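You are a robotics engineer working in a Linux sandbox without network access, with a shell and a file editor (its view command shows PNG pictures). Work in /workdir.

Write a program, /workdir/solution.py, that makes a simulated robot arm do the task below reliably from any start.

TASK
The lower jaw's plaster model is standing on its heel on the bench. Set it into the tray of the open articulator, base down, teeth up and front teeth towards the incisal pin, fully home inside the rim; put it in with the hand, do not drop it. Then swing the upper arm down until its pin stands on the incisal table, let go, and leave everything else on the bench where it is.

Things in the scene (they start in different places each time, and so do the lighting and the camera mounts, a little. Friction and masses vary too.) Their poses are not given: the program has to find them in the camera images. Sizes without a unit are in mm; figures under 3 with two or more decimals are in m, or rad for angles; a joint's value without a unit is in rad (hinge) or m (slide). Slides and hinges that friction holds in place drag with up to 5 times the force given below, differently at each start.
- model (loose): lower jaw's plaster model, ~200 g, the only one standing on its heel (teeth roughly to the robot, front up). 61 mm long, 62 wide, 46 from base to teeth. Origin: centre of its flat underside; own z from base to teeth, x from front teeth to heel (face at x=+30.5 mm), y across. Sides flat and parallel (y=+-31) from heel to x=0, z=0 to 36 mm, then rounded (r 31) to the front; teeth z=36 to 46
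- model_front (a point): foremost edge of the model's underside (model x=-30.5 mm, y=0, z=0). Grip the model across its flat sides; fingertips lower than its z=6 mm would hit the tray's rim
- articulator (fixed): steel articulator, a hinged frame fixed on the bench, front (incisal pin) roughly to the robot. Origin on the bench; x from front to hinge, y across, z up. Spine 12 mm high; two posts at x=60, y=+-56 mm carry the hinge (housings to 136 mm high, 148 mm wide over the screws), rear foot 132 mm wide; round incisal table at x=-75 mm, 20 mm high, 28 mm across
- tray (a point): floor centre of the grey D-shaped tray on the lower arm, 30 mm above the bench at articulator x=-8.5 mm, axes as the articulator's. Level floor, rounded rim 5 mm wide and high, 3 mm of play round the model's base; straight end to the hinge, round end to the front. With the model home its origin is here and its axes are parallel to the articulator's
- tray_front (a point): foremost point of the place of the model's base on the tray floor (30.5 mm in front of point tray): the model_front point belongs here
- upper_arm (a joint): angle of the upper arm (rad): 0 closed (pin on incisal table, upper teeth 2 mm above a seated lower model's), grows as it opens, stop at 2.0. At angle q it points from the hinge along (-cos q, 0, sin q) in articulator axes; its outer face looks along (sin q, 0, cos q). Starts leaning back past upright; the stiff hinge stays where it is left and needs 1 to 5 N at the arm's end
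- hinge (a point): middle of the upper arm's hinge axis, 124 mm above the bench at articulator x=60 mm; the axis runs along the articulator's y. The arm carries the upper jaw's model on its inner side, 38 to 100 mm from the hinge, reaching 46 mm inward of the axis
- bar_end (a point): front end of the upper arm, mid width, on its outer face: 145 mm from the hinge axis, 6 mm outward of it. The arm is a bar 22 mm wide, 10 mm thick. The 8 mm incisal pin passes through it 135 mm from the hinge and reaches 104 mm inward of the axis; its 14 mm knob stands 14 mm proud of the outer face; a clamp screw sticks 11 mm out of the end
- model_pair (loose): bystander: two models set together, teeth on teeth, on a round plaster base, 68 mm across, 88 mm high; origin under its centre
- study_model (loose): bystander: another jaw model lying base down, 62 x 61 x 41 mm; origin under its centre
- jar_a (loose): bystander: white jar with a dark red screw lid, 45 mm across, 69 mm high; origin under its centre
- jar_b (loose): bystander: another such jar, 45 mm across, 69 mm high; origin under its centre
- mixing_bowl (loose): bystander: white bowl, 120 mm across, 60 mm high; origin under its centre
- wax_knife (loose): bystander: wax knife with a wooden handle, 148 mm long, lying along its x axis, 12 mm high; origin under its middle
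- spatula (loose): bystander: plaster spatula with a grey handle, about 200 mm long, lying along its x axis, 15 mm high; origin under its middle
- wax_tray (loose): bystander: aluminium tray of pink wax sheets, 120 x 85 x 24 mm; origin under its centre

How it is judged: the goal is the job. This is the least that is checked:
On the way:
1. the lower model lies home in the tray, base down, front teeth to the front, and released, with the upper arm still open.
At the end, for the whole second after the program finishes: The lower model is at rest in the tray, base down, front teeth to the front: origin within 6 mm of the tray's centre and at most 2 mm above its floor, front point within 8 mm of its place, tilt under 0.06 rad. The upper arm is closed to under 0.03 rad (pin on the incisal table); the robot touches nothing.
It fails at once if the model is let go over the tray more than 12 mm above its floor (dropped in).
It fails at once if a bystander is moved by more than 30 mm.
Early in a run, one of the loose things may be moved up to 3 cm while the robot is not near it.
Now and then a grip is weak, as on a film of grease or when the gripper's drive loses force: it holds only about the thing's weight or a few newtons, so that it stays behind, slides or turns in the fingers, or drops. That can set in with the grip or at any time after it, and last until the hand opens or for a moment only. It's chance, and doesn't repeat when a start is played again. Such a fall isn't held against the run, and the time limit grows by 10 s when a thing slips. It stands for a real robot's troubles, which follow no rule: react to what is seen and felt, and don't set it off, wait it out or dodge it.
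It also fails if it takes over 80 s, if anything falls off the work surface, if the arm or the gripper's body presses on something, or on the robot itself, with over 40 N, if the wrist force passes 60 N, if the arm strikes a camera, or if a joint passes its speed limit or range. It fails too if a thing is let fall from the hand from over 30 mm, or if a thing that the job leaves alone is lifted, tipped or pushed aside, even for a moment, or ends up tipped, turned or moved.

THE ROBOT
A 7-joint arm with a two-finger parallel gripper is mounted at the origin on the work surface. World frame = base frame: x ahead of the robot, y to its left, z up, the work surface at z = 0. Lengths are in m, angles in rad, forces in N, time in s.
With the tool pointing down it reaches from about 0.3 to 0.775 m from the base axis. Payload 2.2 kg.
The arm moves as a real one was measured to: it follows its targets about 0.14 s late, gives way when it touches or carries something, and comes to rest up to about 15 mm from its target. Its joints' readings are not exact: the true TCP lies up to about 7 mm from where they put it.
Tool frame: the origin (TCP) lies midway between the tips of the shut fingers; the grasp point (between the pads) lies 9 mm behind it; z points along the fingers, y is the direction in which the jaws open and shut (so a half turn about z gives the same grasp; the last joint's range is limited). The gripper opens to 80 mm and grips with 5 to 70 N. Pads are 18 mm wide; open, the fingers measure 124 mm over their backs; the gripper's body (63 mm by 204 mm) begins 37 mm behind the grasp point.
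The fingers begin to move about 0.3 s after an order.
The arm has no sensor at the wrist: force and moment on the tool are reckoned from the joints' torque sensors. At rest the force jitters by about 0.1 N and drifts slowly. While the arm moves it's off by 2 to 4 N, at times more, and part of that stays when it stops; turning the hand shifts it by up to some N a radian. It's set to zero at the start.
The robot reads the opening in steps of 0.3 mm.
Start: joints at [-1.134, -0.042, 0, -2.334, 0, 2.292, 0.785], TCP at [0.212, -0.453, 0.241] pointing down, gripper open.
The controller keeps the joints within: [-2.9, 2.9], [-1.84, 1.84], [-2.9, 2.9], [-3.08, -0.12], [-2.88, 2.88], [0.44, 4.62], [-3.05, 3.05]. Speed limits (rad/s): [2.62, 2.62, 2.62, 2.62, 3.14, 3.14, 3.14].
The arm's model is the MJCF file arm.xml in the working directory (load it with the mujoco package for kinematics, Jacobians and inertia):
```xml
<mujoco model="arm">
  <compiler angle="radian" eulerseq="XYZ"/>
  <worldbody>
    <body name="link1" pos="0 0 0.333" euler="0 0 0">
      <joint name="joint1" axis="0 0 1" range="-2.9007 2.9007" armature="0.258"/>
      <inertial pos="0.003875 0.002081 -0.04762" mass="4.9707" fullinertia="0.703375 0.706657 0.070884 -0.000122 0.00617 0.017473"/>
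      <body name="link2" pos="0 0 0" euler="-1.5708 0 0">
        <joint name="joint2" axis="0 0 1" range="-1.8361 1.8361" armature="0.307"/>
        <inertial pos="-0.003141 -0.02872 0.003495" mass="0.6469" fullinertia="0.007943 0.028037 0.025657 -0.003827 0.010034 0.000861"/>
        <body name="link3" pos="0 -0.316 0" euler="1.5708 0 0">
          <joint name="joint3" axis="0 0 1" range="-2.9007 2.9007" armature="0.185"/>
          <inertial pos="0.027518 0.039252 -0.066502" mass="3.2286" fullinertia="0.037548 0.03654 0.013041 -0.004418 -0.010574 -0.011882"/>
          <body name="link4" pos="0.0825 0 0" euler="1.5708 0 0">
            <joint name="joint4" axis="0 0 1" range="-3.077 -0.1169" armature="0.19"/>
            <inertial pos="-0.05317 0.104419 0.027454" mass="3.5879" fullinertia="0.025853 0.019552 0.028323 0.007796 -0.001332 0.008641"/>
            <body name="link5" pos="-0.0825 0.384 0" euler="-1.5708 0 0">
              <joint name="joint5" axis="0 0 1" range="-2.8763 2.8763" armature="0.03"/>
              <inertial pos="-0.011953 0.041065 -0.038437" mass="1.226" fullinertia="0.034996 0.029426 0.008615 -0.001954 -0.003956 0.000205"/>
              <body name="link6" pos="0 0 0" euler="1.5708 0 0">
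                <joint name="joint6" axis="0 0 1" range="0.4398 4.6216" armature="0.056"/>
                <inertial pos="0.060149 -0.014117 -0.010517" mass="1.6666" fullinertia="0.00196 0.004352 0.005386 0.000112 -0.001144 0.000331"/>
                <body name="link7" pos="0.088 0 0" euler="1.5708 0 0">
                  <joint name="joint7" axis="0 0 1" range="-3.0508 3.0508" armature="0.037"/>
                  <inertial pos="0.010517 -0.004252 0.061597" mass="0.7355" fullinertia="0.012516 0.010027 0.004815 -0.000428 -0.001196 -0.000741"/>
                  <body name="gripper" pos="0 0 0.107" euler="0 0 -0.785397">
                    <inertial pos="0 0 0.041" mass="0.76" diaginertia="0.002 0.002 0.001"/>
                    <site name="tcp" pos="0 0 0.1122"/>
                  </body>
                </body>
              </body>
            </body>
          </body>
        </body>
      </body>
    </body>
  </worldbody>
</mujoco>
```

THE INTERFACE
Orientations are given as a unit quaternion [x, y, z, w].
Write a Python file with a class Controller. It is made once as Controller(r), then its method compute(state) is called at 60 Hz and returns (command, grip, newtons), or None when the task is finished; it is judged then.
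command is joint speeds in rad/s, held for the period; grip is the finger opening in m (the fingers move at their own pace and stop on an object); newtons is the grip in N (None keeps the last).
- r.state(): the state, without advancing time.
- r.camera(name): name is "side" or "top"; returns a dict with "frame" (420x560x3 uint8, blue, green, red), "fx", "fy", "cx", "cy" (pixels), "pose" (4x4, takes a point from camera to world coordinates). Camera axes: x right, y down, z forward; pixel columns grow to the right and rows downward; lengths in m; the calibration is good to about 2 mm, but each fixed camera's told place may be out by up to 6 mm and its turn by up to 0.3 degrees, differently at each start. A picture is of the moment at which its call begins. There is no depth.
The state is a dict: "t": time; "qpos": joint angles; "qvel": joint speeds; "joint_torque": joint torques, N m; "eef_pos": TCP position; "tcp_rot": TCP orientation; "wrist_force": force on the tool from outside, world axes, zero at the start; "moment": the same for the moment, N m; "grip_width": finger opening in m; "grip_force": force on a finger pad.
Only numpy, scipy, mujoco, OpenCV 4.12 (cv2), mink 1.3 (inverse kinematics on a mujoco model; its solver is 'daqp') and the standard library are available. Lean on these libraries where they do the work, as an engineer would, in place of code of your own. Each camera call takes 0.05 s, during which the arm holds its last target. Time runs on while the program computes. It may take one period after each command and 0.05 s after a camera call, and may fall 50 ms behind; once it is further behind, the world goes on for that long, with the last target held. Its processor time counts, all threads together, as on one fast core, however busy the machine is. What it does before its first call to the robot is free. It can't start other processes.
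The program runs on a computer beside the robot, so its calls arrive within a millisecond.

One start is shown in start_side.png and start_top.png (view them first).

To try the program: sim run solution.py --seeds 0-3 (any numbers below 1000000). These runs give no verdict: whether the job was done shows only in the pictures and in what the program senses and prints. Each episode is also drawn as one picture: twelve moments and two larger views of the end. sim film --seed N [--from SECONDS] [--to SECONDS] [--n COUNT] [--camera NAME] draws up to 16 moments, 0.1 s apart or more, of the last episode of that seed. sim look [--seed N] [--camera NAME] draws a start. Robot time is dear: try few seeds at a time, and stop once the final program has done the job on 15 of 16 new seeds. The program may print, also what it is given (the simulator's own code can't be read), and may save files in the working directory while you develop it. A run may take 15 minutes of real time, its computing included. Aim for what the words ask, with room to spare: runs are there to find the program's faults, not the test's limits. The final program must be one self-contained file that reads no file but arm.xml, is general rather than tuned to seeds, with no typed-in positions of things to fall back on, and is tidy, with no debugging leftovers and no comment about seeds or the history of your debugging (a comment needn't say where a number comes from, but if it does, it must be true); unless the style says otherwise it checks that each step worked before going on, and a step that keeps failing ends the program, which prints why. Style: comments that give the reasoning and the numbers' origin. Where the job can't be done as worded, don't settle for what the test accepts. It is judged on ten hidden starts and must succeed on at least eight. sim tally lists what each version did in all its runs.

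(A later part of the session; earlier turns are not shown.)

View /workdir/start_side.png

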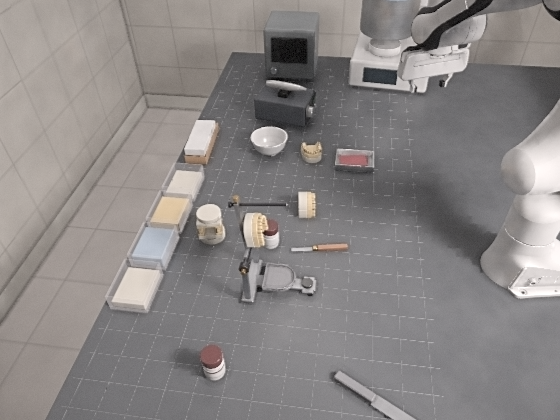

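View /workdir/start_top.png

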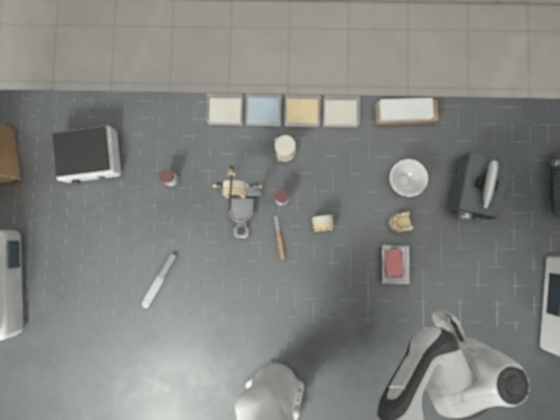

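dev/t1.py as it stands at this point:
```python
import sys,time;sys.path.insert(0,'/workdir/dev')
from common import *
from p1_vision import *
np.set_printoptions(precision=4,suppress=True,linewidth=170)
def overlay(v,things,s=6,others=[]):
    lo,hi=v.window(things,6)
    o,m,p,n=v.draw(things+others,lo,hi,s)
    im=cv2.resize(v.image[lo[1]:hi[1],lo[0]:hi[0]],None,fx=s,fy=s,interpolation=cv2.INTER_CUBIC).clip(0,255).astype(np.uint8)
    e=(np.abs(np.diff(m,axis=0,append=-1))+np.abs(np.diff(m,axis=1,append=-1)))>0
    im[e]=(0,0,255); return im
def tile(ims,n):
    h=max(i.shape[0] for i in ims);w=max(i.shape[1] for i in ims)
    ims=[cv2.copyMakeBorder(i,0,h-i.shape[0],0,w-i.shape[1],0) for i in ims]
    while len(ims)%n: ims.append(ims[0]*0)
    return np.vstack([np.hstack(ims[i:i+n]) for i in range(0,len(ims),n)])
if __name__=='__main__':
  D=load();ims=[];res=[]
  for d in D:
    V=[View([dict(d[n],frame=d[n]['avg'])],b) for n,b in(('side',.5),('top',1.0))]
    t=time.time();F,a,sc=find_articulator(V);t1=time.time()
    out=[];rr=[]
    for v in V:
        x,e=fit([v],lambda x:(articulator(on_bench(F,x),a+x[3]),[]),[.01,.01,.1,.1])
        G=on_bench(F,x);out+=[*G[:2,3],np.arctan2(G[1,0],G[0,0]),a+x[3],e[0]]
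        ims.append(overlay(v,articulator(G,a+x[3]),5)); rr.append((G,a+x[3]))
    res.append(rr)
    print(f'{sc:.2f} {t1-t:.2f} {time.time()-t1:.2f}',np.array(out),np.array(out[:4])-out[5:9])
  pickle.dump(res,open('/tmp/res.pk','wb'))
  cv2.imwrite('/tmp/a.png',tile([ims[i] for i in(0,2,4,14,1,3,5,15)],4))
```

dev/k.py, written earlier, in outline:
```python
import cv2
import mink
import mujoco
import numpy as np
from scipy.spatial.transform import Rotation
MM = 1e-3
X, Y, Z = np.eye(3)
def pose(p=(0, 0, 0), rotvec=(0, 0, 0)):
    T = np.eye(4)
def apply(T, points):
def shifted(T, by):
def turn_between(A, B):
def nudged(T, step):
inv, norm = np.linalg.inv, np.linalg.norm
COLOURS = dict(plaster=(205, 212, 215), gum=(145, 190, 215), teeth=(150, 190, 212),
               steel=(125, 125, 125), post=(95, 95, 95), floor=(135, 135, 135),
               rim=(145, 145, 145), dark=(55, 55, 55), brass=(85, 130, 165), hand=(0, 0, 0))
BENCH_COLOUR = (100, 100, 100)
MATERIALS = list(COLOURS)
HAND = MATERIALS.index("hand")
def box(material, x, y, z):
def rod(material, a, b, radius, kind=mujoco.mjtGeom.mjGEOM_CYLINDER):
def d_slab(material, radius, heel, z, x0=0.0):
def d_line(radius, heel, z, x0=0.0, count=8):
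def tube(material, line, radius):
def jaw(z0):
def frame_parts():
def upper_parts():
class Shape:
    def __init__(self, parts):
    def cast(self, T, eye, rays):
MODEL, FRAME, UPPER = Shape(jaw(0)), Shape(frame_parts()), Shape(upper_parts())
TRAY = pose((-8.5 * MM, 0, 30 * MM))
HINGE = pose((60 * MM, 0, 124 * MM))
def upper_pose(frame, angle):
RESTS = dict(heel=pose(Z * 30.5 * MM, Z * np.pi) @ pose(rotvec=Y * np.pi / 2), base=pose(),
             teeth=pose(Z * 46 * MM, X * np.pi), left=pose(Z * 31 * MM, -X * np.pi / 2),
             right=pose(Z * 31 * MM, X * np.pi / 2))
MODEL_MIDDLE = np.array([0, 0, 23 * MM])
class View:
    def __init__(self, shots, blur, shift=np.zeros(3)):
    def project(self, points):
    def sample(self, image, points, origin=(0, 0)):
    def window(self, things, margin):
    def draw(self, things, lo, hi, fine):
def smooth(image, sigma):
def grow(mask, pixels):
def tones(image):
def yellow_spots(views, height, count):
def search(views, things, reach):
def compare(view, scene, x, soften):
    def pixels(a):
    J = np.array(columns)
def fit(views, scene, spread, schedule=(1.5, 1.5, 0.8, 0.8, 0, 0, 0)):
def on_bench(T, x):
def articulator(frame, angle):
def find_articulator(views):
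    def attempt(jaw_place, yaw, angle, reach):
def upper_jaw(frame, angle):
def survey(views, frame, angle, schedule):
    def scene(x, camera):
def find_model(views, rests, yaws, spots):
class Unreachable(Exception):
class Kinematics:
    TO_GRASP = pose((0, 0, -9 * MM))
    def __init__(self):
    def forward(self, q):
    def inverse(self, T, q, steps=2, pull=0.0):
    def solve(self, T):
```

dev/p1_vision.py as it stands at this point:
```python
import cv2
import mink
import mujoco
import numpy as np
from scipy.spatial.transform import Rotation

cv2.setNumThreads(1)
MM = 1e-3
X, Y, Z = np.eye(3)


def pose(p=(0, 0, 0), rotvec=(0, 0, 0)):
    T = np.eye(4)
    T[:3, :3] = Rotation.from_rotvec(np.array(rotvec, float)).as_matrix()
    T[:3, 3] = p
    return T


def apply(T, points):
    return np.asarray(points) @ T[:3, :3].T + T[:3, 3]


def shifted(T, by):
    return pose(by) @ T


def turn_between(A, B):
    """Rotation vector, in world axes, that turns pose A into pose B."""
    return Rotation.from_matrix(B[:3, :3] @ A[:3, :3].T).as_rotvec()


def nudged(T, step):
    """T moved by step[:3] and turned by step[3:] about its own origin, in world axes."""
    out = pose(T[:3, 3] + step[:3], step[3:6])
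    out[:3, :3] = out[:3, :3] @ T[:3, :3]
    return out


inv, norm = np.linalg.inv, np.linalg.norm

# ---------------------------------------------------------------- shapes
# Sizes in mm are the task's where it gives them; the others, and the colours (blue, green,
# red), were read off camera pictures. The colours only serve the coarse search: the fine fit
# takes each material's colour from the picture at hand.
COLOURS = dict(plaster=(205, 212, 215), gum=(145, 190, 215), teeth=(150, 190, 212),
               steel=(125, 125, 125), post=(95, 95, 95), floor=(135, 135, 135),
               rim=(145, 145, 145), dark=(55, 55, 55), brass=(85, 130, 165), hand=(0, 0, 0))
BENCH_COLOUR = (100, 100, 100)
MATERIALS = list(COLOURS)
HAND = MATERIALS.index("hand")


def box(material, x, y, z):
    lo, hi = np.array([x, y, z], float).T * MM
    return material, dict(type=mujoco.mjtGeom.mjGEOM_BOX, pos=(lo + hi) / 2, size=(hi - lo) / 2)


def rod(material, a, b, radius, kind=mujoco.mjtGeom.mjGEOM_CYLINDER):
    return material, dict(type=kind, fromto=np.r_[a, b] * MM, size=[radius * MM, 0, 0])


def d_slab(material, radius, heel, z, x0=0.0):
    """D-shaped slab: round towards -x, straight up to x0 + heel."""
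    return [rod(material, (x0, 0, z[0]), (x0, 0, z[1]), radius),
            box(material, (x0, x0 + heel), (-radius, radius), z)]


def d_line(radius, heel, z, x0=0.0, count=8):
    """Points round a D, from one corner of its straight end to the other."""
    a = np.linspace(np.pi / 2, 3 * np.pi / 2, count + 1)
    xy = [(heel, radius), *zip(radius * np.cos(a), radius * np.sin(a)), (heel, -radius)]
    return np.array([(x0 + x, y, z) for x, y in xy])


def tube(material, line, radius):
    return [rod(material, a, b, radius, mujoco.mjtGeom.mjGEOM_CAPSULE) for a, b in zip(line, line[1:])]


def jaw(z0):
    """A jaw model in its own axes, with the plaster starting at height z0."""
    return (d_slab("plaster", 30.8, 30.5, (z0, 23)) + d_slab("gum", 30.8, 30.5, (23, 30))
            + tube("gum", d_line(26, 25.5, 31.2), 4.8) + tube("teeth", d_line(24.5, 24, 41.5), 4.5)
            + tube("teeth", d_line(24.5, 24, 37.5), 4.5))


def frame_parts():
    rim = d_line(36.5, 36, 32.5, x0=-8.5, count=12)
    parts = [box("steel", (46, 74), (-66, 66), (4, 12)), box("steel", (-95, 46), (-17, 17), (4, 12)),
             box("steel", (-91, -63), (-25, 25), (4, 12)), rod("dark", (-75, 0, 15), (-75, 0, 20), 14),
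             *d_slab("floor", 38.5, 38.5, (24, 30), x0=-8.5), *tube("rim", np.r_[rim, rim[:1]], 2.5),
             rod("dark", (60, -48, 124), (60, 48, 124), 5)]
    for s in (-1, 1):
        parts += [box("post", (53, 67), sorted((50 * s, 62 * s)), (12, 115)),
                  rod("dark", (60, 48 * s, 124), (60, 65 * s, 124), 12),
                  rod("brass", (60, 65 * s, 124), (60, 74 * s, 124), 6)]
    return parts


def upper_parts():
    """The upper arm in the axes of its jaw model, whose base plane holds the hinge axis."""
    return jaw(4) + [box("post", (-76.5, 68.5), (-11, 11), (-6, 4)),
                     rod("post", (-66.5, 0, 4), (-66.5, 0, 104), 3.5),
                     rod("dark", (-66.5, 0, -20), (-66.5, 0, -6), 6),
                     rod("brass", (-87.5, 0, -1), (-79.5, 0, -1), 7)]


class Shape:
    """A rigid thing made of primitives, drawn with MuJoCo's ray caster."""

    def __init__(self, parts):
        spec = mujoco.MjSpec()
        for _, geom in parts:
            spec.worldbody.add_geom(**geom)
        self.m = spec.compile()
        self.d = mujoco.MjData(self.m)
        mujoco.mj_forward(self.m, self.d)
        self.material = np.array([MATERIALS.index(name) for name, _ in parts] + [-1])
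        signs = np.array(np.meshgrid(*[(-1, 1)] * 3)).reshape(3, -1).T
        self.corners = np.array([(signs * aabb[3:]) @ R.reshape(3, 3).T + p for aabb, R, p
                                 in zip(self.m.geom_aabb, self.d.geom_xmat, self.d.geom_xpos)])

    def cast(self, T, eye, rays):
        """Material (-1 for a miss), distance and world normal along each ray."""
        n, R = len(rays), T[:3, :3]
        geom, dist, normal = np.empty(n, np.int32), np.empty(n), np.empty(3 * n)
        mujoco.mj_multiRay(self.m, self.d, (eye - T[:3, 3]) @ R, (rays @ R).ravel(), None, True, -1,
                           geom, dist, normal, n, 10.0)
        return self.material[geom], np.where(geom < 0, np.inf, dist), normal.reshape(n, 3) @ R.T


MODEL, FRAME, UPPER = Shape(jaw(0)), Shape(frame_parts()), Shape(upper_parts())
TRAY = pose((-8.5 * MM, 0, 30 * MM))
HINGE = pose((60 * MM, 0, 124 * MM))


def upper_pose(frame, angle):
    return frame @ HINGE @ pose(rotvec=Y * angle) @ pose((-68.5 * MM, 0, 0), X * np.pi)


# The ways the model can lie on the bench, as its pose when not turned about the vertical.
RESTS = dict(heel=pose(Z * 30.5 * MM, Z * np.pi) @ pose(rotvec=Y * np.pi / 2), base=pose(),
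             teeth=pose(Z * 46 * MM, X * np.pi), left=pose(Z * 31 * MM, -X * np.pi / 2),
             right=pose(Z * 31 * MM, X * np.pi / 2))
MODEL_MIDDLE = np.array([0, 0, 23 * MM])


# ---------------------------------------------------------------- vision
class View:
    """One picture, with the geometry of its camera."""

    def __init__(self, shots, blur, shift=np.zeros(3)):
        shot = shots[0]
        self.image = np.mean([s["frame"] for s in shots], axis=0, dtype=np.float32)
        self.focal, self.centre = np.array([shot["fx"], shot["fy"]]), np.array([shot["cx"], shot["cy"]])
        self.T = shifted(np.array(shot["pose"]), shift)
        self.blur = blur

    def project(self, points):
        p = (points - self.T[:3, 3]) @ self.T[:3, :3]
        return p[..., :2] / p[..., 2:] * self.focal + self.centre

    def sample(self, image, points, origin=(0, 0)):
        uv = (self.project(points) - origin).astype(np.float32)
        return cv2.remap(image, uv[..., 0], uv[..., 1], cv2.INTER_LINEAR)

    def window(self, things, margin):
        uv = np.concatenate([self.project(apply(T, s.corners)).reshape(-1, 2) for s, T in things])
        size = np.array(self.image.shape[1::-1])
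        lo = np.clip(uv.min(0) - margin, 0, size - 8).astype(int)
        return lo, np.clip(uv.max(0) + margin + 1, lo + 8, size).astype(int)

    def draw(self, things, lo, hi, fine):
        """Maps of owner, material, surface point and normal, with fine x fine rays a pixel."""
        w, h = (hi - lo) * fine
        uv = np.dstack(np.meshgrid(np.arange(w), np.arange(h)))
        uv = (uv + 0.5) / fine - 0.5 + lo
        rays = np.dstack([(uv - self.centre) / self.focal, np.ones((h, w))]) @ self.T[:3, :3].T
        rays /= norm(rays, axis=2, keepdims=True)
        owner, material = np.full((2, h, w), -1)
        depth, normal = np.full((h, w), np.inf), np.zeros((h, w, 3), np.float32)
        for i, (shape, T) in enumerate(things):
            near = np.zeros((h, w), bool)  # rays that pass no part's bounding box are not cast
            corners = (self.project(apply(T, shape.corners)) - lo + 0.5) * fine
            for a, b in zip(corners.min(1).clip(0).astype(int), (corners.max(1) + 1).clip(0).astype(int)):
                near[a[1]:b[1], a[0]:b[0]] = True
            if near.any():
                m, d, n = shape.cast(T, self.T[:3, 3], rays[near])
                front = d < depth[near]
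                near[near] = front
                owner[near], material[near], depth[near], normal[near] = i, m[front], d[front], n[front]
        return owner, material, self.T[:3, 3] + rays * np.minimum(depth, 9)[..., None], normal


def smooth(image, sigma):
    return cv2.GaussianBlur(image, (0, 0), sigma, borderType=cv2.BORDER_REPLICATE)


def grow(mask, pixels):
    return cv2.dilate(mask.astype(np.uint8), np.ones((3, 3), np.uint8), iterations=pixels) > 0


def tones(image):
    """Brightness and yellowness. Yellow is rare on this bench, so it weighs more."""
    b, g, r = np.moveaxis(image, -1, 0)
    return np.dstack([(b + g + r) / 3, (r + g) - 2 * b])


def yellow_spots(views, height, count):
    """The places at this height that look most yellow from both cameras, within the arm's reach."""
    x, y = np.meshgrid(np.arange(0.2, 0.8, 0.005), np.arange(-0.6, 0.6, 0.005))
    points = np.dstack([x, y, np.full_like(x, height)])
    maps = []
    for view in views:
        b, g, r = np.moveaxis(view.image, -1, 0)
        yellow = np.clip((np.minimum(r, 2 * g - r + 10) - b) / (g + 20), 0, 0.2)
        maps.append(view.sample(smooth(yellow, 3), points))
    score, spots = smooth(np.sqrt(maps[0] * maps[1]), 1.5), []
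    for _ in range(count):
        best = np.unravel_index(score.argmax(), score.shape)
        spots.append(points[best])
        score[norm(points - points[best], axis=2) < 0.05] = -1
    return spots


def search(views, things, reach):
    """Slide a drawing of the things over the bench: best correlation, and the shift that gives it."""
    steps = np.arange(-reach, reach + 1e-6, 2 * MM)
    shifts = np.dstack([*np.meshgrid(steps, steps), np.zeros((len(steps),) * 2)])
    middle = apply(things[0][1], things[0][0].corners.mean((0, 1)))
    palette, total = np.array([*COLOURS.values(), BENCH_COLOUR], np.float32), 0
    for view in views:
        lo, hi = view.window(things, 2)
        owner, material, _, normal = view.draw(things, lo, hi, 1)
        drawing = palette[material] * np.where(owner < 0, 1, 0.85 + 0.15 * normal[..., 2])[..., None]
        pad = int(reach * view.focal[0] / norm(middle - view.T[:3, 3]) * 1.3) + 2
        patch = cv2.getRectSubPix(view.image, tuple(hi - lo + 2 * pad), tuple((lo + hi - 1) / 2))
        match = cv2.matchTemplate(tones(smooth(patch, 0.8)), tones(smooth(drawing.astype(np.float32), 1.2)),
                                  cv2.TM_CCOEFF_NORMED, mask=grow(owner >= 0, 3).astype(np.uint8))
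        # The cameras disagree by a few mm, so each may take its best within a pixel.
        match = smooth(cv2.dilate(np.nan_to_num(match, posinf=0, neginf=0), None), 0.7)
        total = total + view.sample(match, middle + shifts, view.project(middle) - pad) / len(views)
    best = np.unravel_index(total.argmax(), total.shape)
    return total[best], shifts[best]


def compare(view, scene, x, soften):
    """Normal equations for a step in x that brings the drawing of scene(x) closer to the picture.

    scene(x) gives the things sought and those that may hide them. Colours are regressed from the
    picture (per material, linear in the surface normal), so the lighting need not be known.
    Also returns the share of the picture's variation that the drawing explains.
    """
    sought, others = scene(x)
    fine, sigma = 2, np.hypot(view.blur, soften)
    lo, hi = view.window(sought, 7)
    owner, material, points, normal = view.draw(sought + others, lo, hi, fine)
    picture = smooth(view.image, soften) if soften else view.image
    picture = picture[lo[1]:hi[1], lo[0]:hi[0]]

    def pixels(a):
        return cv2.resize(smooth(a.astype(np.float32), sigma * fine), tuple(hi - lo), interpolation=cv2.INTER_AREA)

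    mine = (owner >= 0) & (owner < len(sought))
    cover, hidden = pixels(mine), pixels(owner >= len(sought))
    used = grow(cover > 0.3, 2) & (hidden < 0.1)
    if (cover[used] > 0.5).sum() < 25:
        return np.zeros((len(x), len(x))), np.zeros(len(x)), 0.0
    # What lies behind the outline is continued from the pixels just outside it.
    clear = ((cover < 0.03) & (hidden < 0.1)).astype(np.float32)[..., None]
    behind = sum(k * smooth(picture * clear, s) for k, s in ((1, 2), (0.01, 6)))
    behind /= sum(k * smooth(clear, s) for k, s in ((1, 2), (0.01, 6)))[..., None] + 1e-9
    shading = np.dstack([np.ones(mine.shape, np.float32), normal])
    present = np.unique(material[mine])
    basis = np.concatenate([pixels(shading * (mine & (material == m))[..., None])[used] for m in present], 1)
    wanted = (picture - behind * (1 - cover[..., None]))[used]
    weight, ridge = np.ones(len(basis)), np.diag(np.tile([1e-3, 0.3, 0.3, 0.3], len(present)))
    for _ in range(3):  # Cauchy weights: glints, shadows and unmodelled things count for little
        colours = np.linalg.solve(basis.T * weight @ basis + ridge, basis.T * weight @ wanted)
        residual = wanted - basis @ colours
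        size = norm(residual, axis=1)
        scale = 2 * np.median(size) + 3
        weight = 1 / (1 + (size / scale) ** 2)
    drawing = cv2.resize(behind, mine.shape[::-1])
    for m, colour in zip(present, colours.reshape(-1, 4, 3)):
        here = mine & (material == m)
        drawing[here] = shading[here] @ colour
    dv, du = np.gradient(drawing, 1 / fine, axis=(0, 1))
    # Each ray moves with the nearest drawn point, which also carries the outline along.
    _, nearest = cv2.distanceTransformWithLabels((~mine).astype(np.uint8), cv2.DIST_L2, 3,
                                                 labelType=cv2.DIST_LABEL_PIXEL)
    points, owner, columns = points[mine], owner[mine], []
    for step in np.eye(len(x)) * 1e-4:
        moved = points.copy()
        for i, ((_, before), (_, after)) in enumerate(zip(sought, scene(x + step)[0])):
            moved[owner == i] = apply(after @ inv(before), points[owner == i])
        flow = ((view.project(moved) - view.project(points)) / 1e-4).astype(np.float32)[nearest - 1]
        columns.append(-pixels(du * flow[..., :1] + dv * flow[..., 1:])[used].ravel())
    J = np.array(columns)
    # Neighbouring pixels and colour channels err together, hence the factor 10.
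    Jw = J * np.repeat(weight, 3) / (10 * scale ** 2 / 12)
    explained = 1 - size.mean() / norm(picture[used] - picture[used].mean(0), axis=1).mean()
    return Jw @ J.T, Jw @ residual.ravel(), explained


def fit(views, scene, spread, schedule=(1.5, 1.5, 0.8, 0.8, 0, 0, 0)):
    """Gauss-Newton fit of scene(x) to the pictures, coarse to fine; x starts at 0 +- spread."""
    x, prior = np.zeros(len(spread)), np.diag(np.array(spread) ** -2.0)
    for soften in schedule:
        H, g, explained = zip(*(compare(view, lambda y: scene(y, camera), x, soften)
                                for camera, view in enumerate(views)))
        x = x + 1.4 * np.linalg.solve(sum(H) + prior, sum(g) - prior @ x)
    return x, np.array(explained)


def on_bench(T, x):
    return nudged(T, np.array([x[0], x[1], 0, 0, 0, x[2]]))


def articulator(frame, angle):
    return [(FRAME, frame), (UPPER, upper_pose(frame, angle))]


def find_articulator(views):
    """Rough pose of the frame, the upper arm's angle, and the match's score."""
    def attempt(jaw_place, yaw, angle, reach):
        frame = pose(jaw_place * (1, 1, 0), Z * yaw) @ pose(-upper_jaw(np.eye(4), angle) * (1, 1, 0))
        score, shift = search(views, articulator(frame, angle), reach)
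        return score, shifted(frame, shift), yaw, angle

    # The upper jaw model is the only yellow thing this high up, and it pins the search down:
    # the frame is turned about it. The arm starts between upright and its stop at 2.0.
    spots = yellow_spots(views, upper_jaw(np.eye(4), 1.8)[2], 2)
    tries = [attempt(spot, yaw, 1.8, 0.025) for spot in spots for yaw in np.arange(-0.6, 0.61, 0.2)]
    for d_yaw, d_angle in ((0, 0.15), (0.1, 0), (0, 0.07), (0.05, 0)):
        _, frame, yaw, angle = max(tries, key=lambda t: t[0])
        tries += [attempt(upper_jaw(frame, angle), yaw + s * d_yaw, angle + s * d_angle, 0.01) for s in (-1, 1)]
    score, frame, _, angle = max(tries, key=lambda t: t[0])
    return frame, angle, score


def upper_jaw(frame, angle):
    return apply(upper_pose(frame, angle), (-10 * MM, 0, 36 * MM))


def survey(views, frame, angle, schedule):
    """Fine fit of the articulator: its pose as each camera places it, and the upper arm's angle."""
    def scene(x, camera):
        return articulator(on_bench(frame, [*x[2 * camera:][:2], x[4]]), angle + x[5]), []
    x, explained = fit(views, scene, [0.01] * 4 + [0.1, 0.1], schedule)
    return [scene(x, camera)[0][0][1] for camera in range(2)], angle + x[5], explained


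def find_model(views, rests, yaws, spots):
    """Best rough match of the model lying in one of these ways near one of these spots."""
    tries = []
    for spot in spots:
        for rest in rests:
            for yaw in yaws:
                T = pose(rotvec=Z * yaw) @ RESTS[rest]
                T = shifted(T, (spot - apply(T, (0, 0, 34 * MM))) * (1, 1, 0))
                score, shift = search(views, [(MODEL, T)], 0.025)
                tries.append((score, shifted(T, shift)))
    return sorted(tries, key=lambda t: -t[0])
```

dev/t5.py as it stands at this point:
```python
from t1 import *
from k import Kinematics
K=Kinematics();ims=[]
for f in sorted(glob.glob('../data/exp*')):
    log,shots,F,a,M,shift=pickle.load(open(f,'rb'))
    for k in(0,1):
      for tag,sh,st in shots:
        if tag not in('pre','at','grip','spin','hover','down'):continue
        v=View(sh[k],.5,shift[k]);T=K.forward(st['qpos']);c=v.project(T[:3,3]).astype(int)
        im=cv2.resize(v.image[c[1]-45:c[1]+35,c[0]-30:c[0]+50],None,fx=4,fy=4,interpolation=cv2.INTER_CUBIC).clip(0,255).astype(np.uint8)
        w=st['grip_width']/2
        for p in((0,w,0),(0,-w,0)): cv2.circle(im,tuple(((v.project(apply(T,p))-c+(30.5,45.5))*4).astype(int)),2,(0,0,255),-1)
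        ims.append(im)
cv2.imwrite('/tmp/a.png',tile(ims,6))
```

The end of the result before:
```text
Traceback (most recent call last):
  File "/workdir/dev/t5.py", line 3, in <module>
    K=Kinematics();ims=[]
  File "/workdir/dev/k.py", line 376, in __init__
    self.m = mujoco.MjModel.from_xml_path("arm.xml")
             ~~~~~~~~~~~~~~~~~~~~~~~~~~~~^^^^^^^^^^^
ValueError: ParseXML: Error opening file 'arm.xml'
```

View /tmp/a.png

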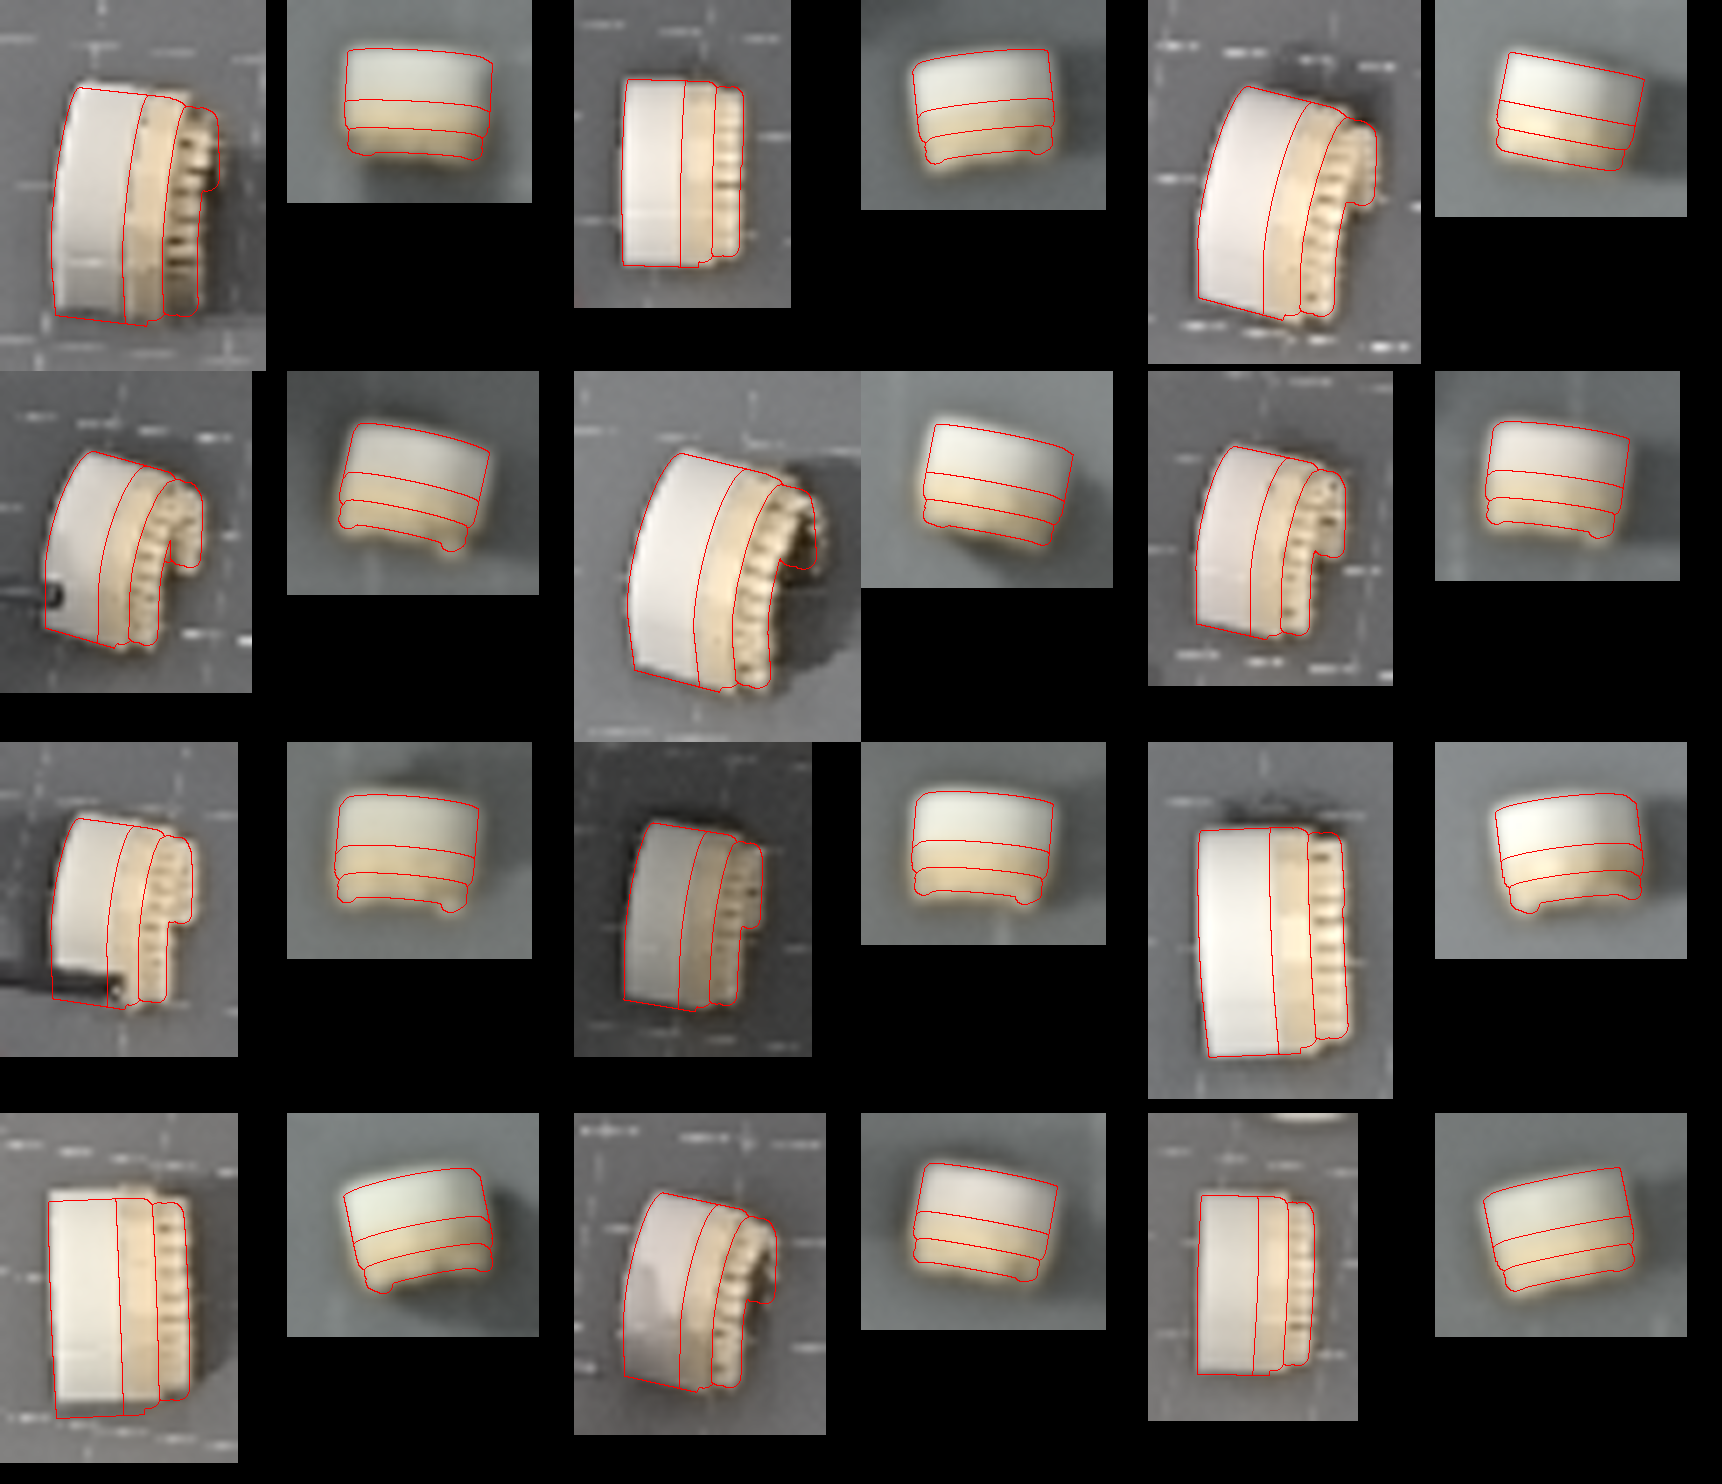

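```bash
cd /workdir/dev; ln -s ../arm.xml .; python t5.py
```

View /tmp/a.png

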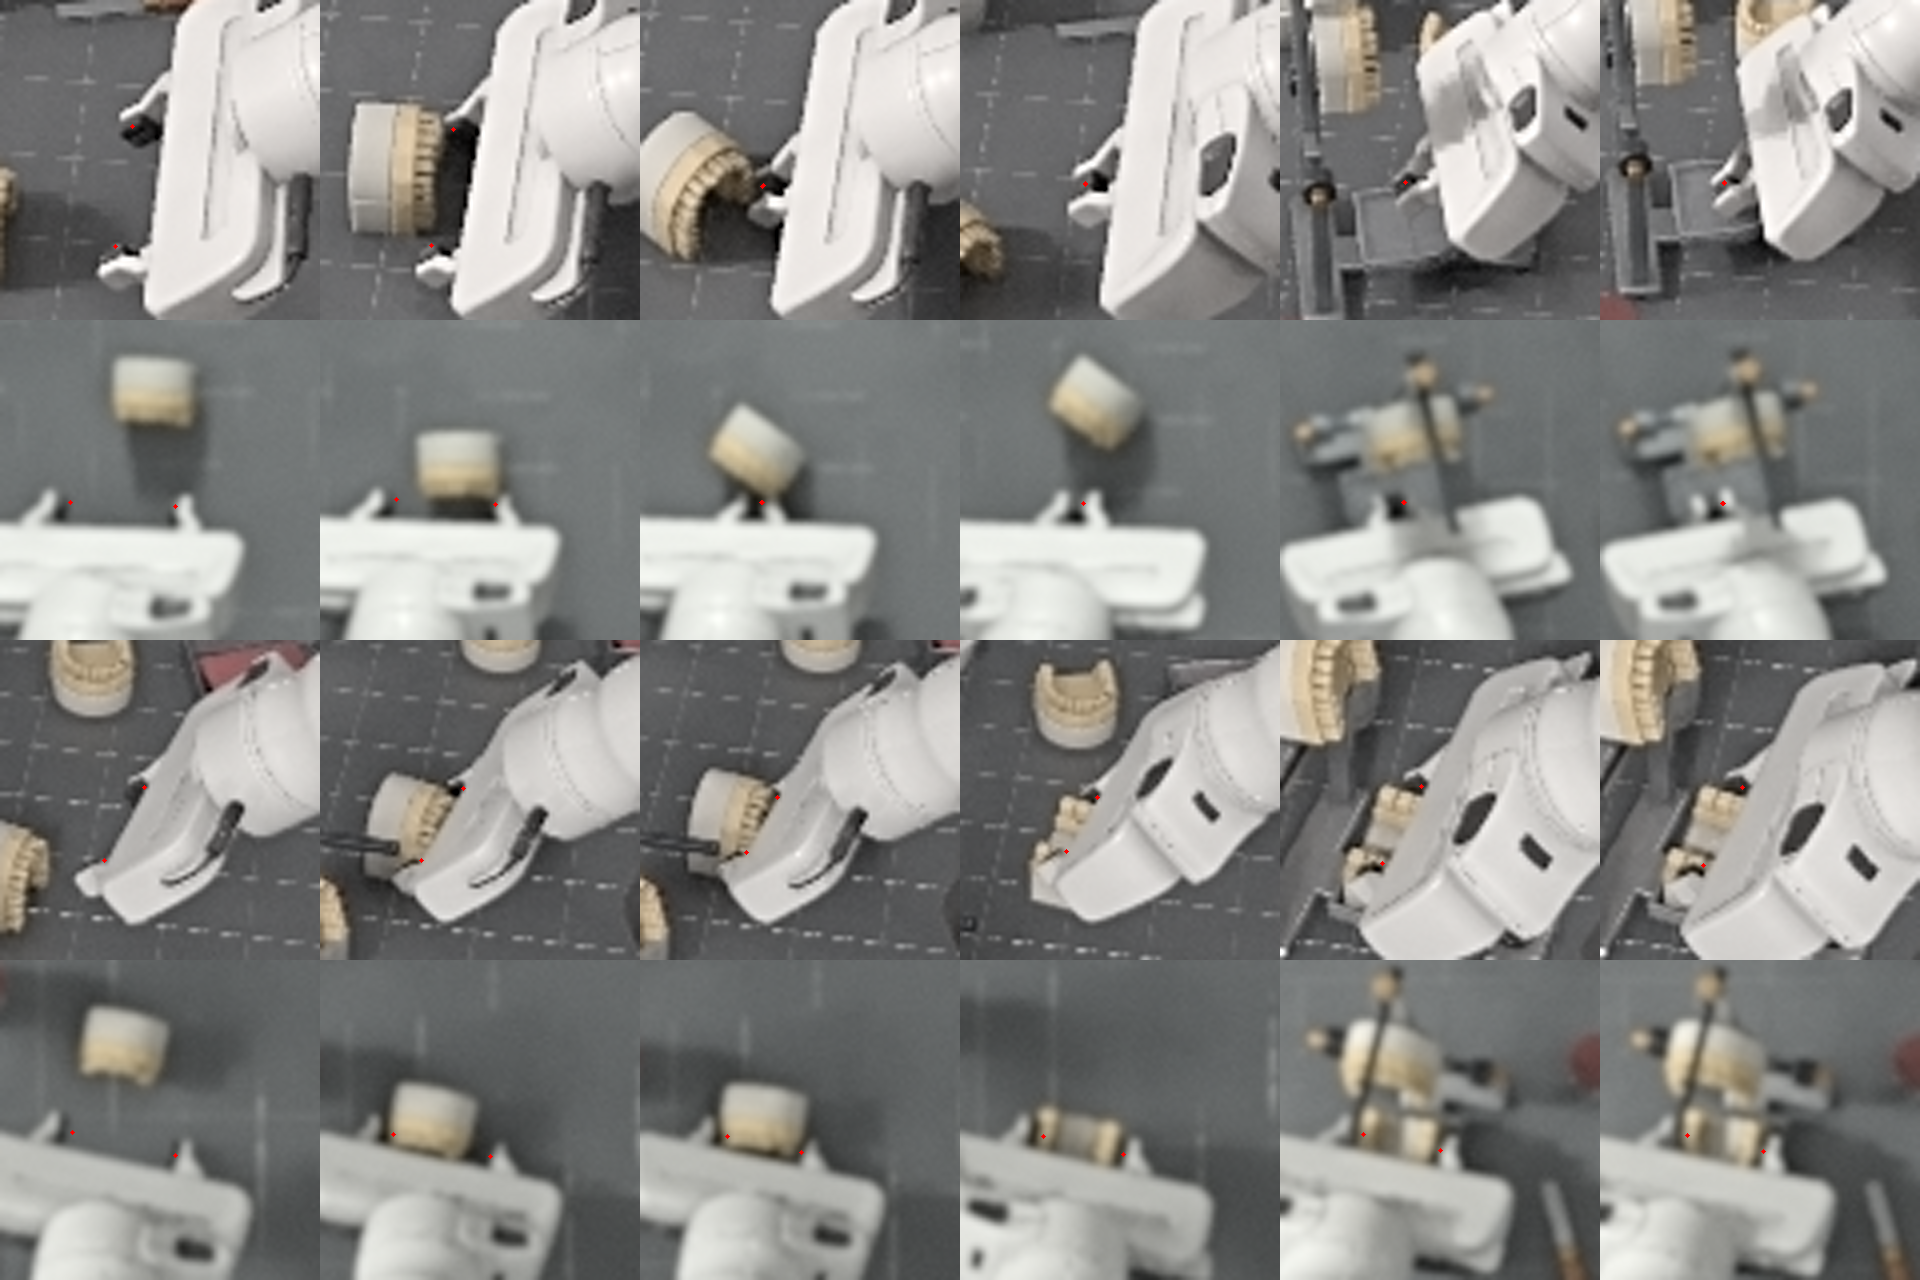

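```bash
cd /workdir/dev; python - <<'E'
s=open('p1_vision.py').read()
s=s.replace("hand=(0, 0, 0))","shell=(225, 225, 225),\n               finger=(215, 215, 215), pad=(40, 40, 40))").replace('HAND = MATERIALS.index("hand")\n','')
s=s.replace('''class Shape:''','''def hull(material, *sections):
    """Convex hull of rectangles (x range, y range, z)."""
    return material, dict(vertices=[(a, b, z) for x, y, z in sections for a in x for b in y])


def palm_parts():
    """The gripper's body, in the axes of the grasp point."""
    return [hull("shell", ((-13, 13), (-95, 95), -37), ((-18, 18), (-100, 100), -42),
                 ((-20, 20), (-102, 102), -75), ((-18, 18), (-98, 98), -96))]


def finger_parts():
    """The finger on the +y side, with its pad's face at y = 0."""
    return [box("pad", (-8.5, 8.5), (0, 5), (-9, 9)),
            hull("finger", ((-7, 7), (4, 9), 8), ((-9, 9), (4, 14), -9)),
            hull("finger", ((-9, 9), (4, 14), -9), ((-10.5, 10.5), (12, 26), -37))]


class Shape:''')
s=s.replace('''        for _, geom in parts:
''','''        for i, (_, geom) in enumerate(parts):
            if "vertices" in geom:
                spec.add_mesh(name=str(i), uservert=np.ravel(geom["vertices"]) * MM)
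                geom = dict(type=mujoco.mjtGeom.mjGEOM_MESH, meshname=str(i))
''')
s=s.replace("(signs * aabb[3:]) @","(aabb[:3] + signs * aabb[3:]) @")
s=s.replace('''TRAY = ''','''PALM, FINGER = Shape(palm_parts()), Shape(finger_parts())
WRIST = Shape([rod("shell", (0, 0, -96), (0, 0, -210), 44), box("shell", (0, 85), (-30, 30), (-150, -105))])
TRAY = ''')
s=s.replace('''def find_articulator''','''def hand(T, opening):
    fingers = [(FINGER, T @ pose(rotvec=Z * turn) @ pose(Y * opening / 2)) for turn in (0, np.pi)]
    return fingers + [(PALM, T)]


def find_articulator''')
open('p1_vision.py','w').write(s)
E
cat p1_vision.py p2_kin.py > k.py
cat > t5.py <<'E'
from t1 import *
from k import Kinematics
K=Kinematics();ims=[]
for f in sorted(glob.glob('../data/exp*')):
    log,shots,F,a,M,shift=pickle.load(open(f,'rb'))
    for tag,sh,st in shots[2:]:
        V=[View(x,b,d) for x,b,d in zip(sh,(.5,1.),shift)];T=K.forward(st['qpos']);w=st['grip_width']
        x,e=fit(V,lambda x,c:(hand(shifted(T,x),w),[(WRIST,shifted(T,x))]),[.01]*3,[2,2,2,1,1,0,0,0])
        T2=shifted(T,x);y=''
        if tag in('pre','pre2','at','grip'):
            s,sft=search(V,[(MODEL,M)],.04);M2=shifted(M,sft)
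            y,e2=fit(V,lambda x,c:([(MODEL,on_bench(M2,x))],hand(T2,w)+articulator(F,a)),[.01,.01,.2]);y=(y+sft,e2,apply(inv(on_bench(M2,y)),T2[:3,3])*1e3)
        print(tag,x*1e3,e,y)
        if tag in('pre','spin','back'): ims+=[overlay(v,hand(T2,w),6) for v in V]
cv2.imwrite('/tmp/a.png',tile(ims,4))
E
python t5.py
```

View /tmp/a.png

```text
pre [-2.2295  3.9969 -2.0935] [0.7092 0.6741] (array([ 0.0231, -0.0104,  0.0021]), array([0.7229, 0.8233]), array([-56.9669, -14.0964, 116.8875]))
pre2 [-2.9775  3.7177 -0.4965] [0.6951 0.6522] (array([ 0.0231, -0.0104,  0.0015]), array([0.722 , 0.8239]), array([-30.0944, -14.434 ,  88.124 ]))
at [-3.3728  2.9561 -0.2616] [0.6848 0.6682] (array([ 0.0243, -0.0109,  0.0549]), array([0.7444, 0.7863]), array([  4.7826, -15.6047,  54.4764]))
grip [-3.4636  3.8964 -0.2348] [0.6685 0.6495] (array([ 0.0364, -0.0035, -0.3571]), array([0.6106, 0.7802]), array([ 5.0296, 18.1694, 65.0321]))
lift [-1.9178  3.5099 -3.9887] [0.6949 0.6475] 
spin [-1.8235  2.9219 -4.9968] [0.6762 0.6911] 
hover [-1.9346  6.9079 -2.0286] [0.5323 0.5376] 
down [-1.8261  8.5061  2.4463] [0.5973 0.5982] 
open [-2.3644  7.5102  0.2973] [0.6309 0.6106] 
back [-1.0064  6.9904 -3.3649] [0.7079 0.6967] 
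pre [3.6374 6.9332 0.8842] [0.6974 0.5577] (array([0.0146, 0.01  , 0.0104]), array([0.761, 0.857]), array([-59.9835,   4.5786, 101.4007]))
pre2 [3.4251 7.4944 1.2692] [0.6756 0.589 ] (array([0.0145, 0.0099, 0.0083]), array([0.7505, 0.8609]), array([-31.6241,   4.956 ,  73.5138]))
at [3.1475 6.4321 0.0277] [0.6138 0.5999] (array([ 0.0143,  0.0094, -0.0136]), array([0.7649, 0.854 ]), array([ 4.6671,  5.8038, 37.7808]))
grip [3.2283 7.5418 1.6914] [0.6218 0.5897] (array([0.0161, 0.0064, 0.0817]), array([0.7686, 0.8392]), array([ 2.9643, -2.9795, 40.2437]))
lift [3.8388 7.1952 1.4167] [0.604 0.552] 
spin [ 4.0325  5.3138 -2.7873] [0.6409 0.6177] 
hover [ 3.0235  3.6083 -2.4265] [0.6178 0.6526] 
down [ 3.105   3.6621 -1.6921] [0.6087 0.6548] 
open [ 2.7538  3.3458 -2.6318] [0.5941 0.6555] 
back [ 3.1476  4.2403 -1.1974] [0.6569 0.6743]
```

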